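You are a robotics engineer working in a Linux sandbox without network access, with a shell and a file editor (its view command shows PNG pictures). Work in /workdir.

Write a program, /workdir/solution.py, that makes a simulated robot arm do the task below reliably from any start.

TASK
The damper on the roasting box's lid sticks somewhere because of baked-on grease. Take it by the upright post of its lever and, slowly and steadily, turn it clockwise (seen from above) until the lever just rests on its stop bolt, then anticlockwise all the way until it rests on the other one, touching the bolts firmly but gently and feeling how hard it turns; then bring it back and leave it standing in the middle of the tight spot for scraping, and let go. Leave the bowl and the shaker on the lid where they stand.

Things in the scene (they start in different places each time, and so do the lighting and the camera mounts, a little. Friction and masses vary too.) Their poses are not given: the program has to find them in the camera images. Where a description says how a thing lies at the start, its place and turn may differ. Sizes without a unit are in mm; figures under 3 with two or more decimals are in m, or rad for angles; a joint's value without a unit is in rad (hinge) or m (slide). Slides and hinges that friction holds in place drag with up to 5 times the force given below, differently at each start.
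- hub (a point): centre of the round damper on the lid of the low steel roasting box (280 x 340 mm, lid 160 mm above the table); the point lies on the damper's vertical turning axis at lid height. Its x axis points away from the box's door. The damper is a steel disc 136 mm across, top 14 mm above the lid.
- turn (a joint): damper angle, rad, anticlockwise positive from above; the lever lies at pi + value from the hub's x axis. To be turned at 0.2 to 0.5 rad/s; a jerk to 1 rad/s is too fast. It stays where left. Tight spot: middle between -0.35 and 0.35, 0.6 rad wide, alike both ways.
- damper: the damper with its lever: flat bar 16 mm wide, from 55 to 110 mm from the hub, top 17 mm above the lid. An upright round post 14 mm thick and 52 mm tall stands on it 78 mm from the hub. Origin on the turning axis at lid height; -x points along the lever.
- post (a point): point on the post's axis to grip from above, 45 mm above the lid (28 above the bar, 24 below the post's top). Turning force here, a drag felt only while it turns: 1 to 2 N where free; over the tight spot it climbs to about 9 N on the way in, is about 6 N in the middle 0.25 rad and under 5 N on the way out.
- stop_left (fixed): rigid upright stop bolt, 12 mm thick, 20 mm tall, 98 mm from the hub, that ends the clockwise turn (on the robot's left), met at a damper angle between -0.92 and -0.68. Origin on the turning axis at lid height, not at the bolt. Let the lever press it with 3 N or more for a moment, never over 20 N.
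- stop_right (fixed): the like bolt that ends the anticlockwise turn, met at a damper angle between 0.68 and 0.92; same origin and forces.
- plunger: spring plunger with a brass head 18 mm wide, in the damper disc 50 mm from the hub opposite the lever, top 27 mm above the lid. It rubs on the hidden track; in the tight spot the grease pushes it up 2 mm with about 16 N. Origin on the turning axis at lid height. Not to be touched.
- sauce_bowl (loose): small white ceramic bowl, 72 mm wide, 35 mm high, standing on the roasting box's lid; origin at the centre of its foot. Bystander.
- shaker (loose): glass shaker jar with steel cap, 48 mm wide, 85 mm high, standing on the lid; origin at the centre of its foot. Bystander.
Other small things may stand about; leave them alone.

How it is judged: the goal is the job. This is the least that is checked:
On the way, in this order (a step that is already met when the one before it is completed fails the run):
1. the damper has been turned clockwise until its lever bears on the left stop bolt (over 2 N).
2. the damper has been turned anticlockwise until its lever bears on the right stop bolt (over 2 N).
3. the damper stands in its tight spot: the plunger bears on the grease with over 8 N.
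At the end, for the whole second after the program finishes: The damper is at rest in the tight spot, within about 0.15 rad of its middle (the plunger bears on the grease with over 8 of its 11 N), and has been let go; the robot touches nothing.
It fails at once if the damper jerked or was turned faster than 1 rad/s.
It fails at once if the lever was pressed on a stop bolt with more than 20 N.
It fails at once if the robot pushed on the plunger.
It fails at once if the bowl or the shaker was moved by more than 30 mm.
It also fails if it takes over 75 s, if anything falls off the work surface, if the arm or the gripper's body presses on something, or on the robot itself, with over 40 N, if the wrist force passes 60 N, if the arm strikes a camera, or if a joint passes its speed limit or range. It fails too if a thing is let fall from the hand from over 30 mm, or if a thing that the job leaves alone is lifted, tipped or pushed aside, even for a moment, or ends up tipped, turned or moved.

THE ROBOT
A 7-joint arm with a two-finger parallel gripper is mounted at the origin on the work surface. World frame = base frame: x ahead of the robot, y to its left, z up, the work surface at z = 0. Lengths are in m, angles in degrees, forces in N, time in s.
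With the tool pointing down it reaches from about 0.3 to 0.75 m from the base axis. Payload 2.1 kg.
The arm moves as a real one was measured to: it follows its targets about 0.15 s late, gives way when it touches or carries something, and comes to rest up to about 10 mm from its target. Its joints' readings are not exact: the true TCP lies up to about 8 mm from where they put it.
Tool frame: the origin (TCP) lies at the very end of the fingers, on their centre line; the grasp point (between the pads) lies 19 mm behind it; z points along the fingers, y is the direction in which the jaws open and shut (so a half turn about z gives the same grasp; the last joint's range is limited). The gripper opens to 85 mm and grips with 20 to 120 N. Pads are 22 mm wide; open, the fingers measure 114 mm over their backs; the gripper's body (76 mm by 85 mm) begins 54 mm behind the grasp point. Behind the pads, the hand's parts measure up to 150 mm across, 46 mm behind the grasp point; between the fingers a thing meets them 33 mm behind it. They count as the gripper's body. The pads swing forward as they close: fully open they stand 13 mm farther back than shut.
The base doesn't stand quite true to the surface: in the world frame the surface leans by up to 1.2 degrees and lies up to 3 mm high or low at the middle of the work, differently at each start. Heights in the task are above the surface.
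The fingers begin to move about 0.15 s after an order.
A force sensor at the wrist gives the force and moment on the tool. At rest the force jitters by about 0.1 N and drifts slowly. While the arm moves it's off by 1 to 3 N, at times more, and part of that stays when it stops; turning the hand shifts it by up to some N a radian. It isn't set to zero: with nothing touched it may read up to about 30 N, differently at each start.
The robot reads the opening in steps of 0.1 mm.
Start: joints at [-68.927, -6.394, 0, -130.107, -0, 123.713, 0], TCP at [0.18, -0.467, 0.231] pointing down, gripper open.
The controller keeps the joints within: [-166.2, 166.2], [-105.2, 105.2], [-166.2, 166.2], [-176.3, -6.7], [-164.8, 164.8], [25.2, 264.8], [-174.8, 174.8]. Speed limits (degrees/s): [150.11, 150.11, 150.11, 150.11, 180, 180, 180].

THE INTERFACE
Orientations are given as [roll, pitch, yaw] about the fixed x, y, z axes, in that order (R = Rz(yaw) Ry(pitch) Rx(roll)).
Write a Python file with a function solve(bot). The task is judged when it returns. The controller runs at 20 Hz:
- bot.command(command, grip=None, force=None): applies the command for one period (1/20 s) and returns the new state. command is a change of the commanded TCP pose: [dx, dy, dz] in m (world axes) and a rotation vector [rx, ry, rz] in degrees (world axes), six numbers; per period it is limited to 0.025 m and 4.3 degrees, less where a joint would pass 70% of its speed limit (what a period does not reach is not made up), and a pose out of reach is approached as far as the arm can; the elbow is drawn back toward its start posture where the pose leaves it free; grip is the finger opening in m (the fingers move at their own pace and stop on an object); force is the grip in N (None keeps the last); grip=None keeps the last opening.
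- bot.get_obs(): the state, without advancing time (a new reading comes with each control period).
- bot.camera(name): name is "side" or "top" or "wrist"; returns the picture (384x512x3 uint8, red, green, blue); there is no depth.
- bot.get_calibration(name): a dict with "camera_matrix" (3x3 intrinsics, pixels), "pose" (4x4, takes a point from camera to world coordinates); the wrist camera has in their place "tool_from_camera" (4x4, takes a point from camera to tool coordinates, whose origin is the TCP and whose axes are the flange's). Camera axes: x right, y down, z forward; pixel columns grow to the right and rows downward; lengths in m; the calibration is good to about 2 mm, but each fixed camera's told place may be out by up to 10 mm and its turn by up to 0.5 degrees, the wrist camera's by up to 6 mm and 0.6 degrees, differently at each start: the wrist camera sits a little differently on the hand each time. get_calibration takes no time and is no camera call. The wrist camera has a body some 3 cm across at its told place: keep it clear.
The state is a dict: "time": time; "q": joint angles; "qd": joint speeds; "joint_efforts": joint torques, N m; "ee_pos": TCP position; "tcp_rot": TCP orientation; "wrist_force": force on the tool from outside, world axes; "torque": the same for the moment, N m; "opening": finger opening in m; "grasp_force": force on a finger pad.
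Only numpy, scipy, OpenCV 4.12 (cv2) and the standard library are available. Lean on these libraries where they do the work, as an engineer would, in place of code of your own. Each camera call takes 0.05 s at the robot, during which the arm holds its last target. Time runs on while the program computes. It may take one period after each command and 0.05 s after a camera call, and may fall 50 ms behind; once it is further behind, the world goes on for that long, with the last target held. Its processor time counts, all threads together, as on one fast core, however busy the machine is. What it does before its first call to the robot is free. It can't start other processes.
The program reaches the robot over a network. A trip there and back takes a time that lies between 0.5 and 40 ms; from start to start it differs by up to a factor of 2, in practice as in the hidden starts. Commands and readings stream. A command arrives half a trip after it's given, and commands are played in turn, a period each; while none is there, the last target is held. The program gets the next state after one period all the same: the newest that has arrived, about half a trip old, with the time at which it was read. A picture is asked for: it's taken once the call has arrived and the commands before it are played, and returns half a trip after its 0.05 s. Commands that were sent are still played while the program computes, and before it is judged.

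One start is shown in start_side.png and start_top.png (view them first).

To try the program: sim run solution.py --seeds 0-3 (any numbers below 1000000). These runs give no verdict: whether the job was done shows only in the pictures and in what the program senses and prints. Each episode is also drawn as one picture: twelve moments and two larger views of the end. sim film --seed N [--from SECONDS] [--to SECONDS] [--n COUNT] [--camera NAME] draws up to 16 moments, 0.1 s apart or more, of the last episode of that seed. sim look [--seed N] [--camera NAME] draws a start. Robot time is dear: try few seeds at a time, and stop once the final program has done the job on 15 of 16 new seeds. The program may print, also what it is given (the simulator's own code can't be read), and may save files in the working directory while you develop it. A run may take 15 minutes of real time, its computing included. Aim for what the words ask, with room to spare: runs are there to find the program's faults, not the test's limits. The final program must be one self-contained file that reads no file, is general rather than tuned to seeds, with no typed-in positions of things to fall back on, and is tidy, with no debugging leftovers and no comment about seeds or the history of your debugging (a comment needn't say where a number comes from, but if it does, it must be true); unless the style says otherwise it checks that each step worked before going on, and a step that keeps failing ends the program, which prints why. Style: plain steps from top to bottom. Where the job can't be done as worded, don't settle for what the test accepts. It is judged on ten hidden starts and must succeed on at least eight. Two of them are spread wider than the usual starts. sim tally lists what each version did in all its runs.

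View /workdir/start_side.png

View /workdir/start_top.png

```bash
cd /workdir; ls -la; sim --help; sim run --help; sim look --help; sim film --help; python3 -c "import cv2,scipy,numpy;print(cv2.__version__,scipy.__version__,numpy.__version__)"; nproc
```

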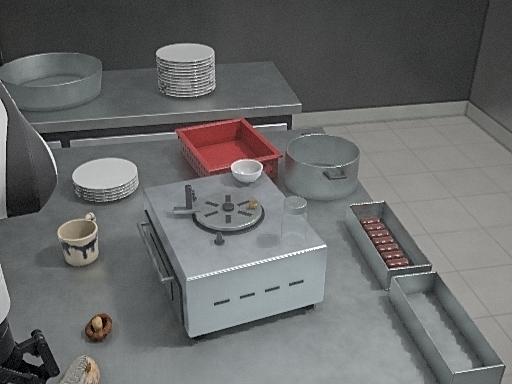

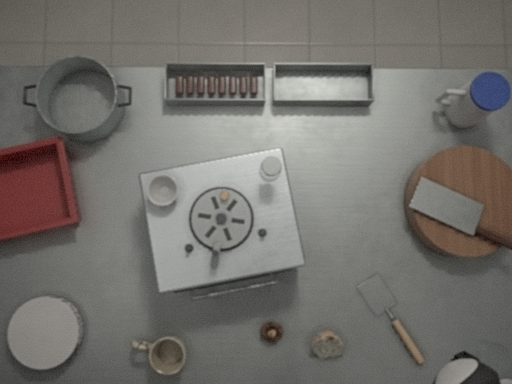

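```text
total 556
drwxr-xr-x  3 agent agent   4096 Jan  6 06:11 .
drwxr-xr-x 23 root  root    4096 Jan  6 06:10 ..
drwxr-xr-x  2 agent agent   4096 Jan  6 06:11 pics
-rw-r--r--  1 agent agent 291835 Jan  1  1970 start_side.png
-rw-r--r--  1 agent agent 260880 Jan  1  1970 start_top.png
usage: sim [-h] {run,look,film,tally} ...

positional arguments:
  {run,look,film,tally}

options:
  -h, --help            show this help message and exit
usage: sim run [-h] [--seeds SEEDS] [--film] program

positional arguments:
  program

options:
  -h, --help     show this help message and exit
  --seeds SEEDS
  --film
usage: sim look [-h] [--seed SEED] [--camera CAMERA]

options:
  -h, --help       show this help message and exit
  --seed SEED
  --camera CAMERA
usage: sim film [-h] [--seed SEED] [--from START] [--to STOP] [--n N]
                [--camera CAMERA]

options:
  -h, --help       show this help message and exit
  --seed SEED
  --from START
  --to STOP
  --n N
  --camera CAMERA
4.12.0 1.16.1 2.3.5
4
```

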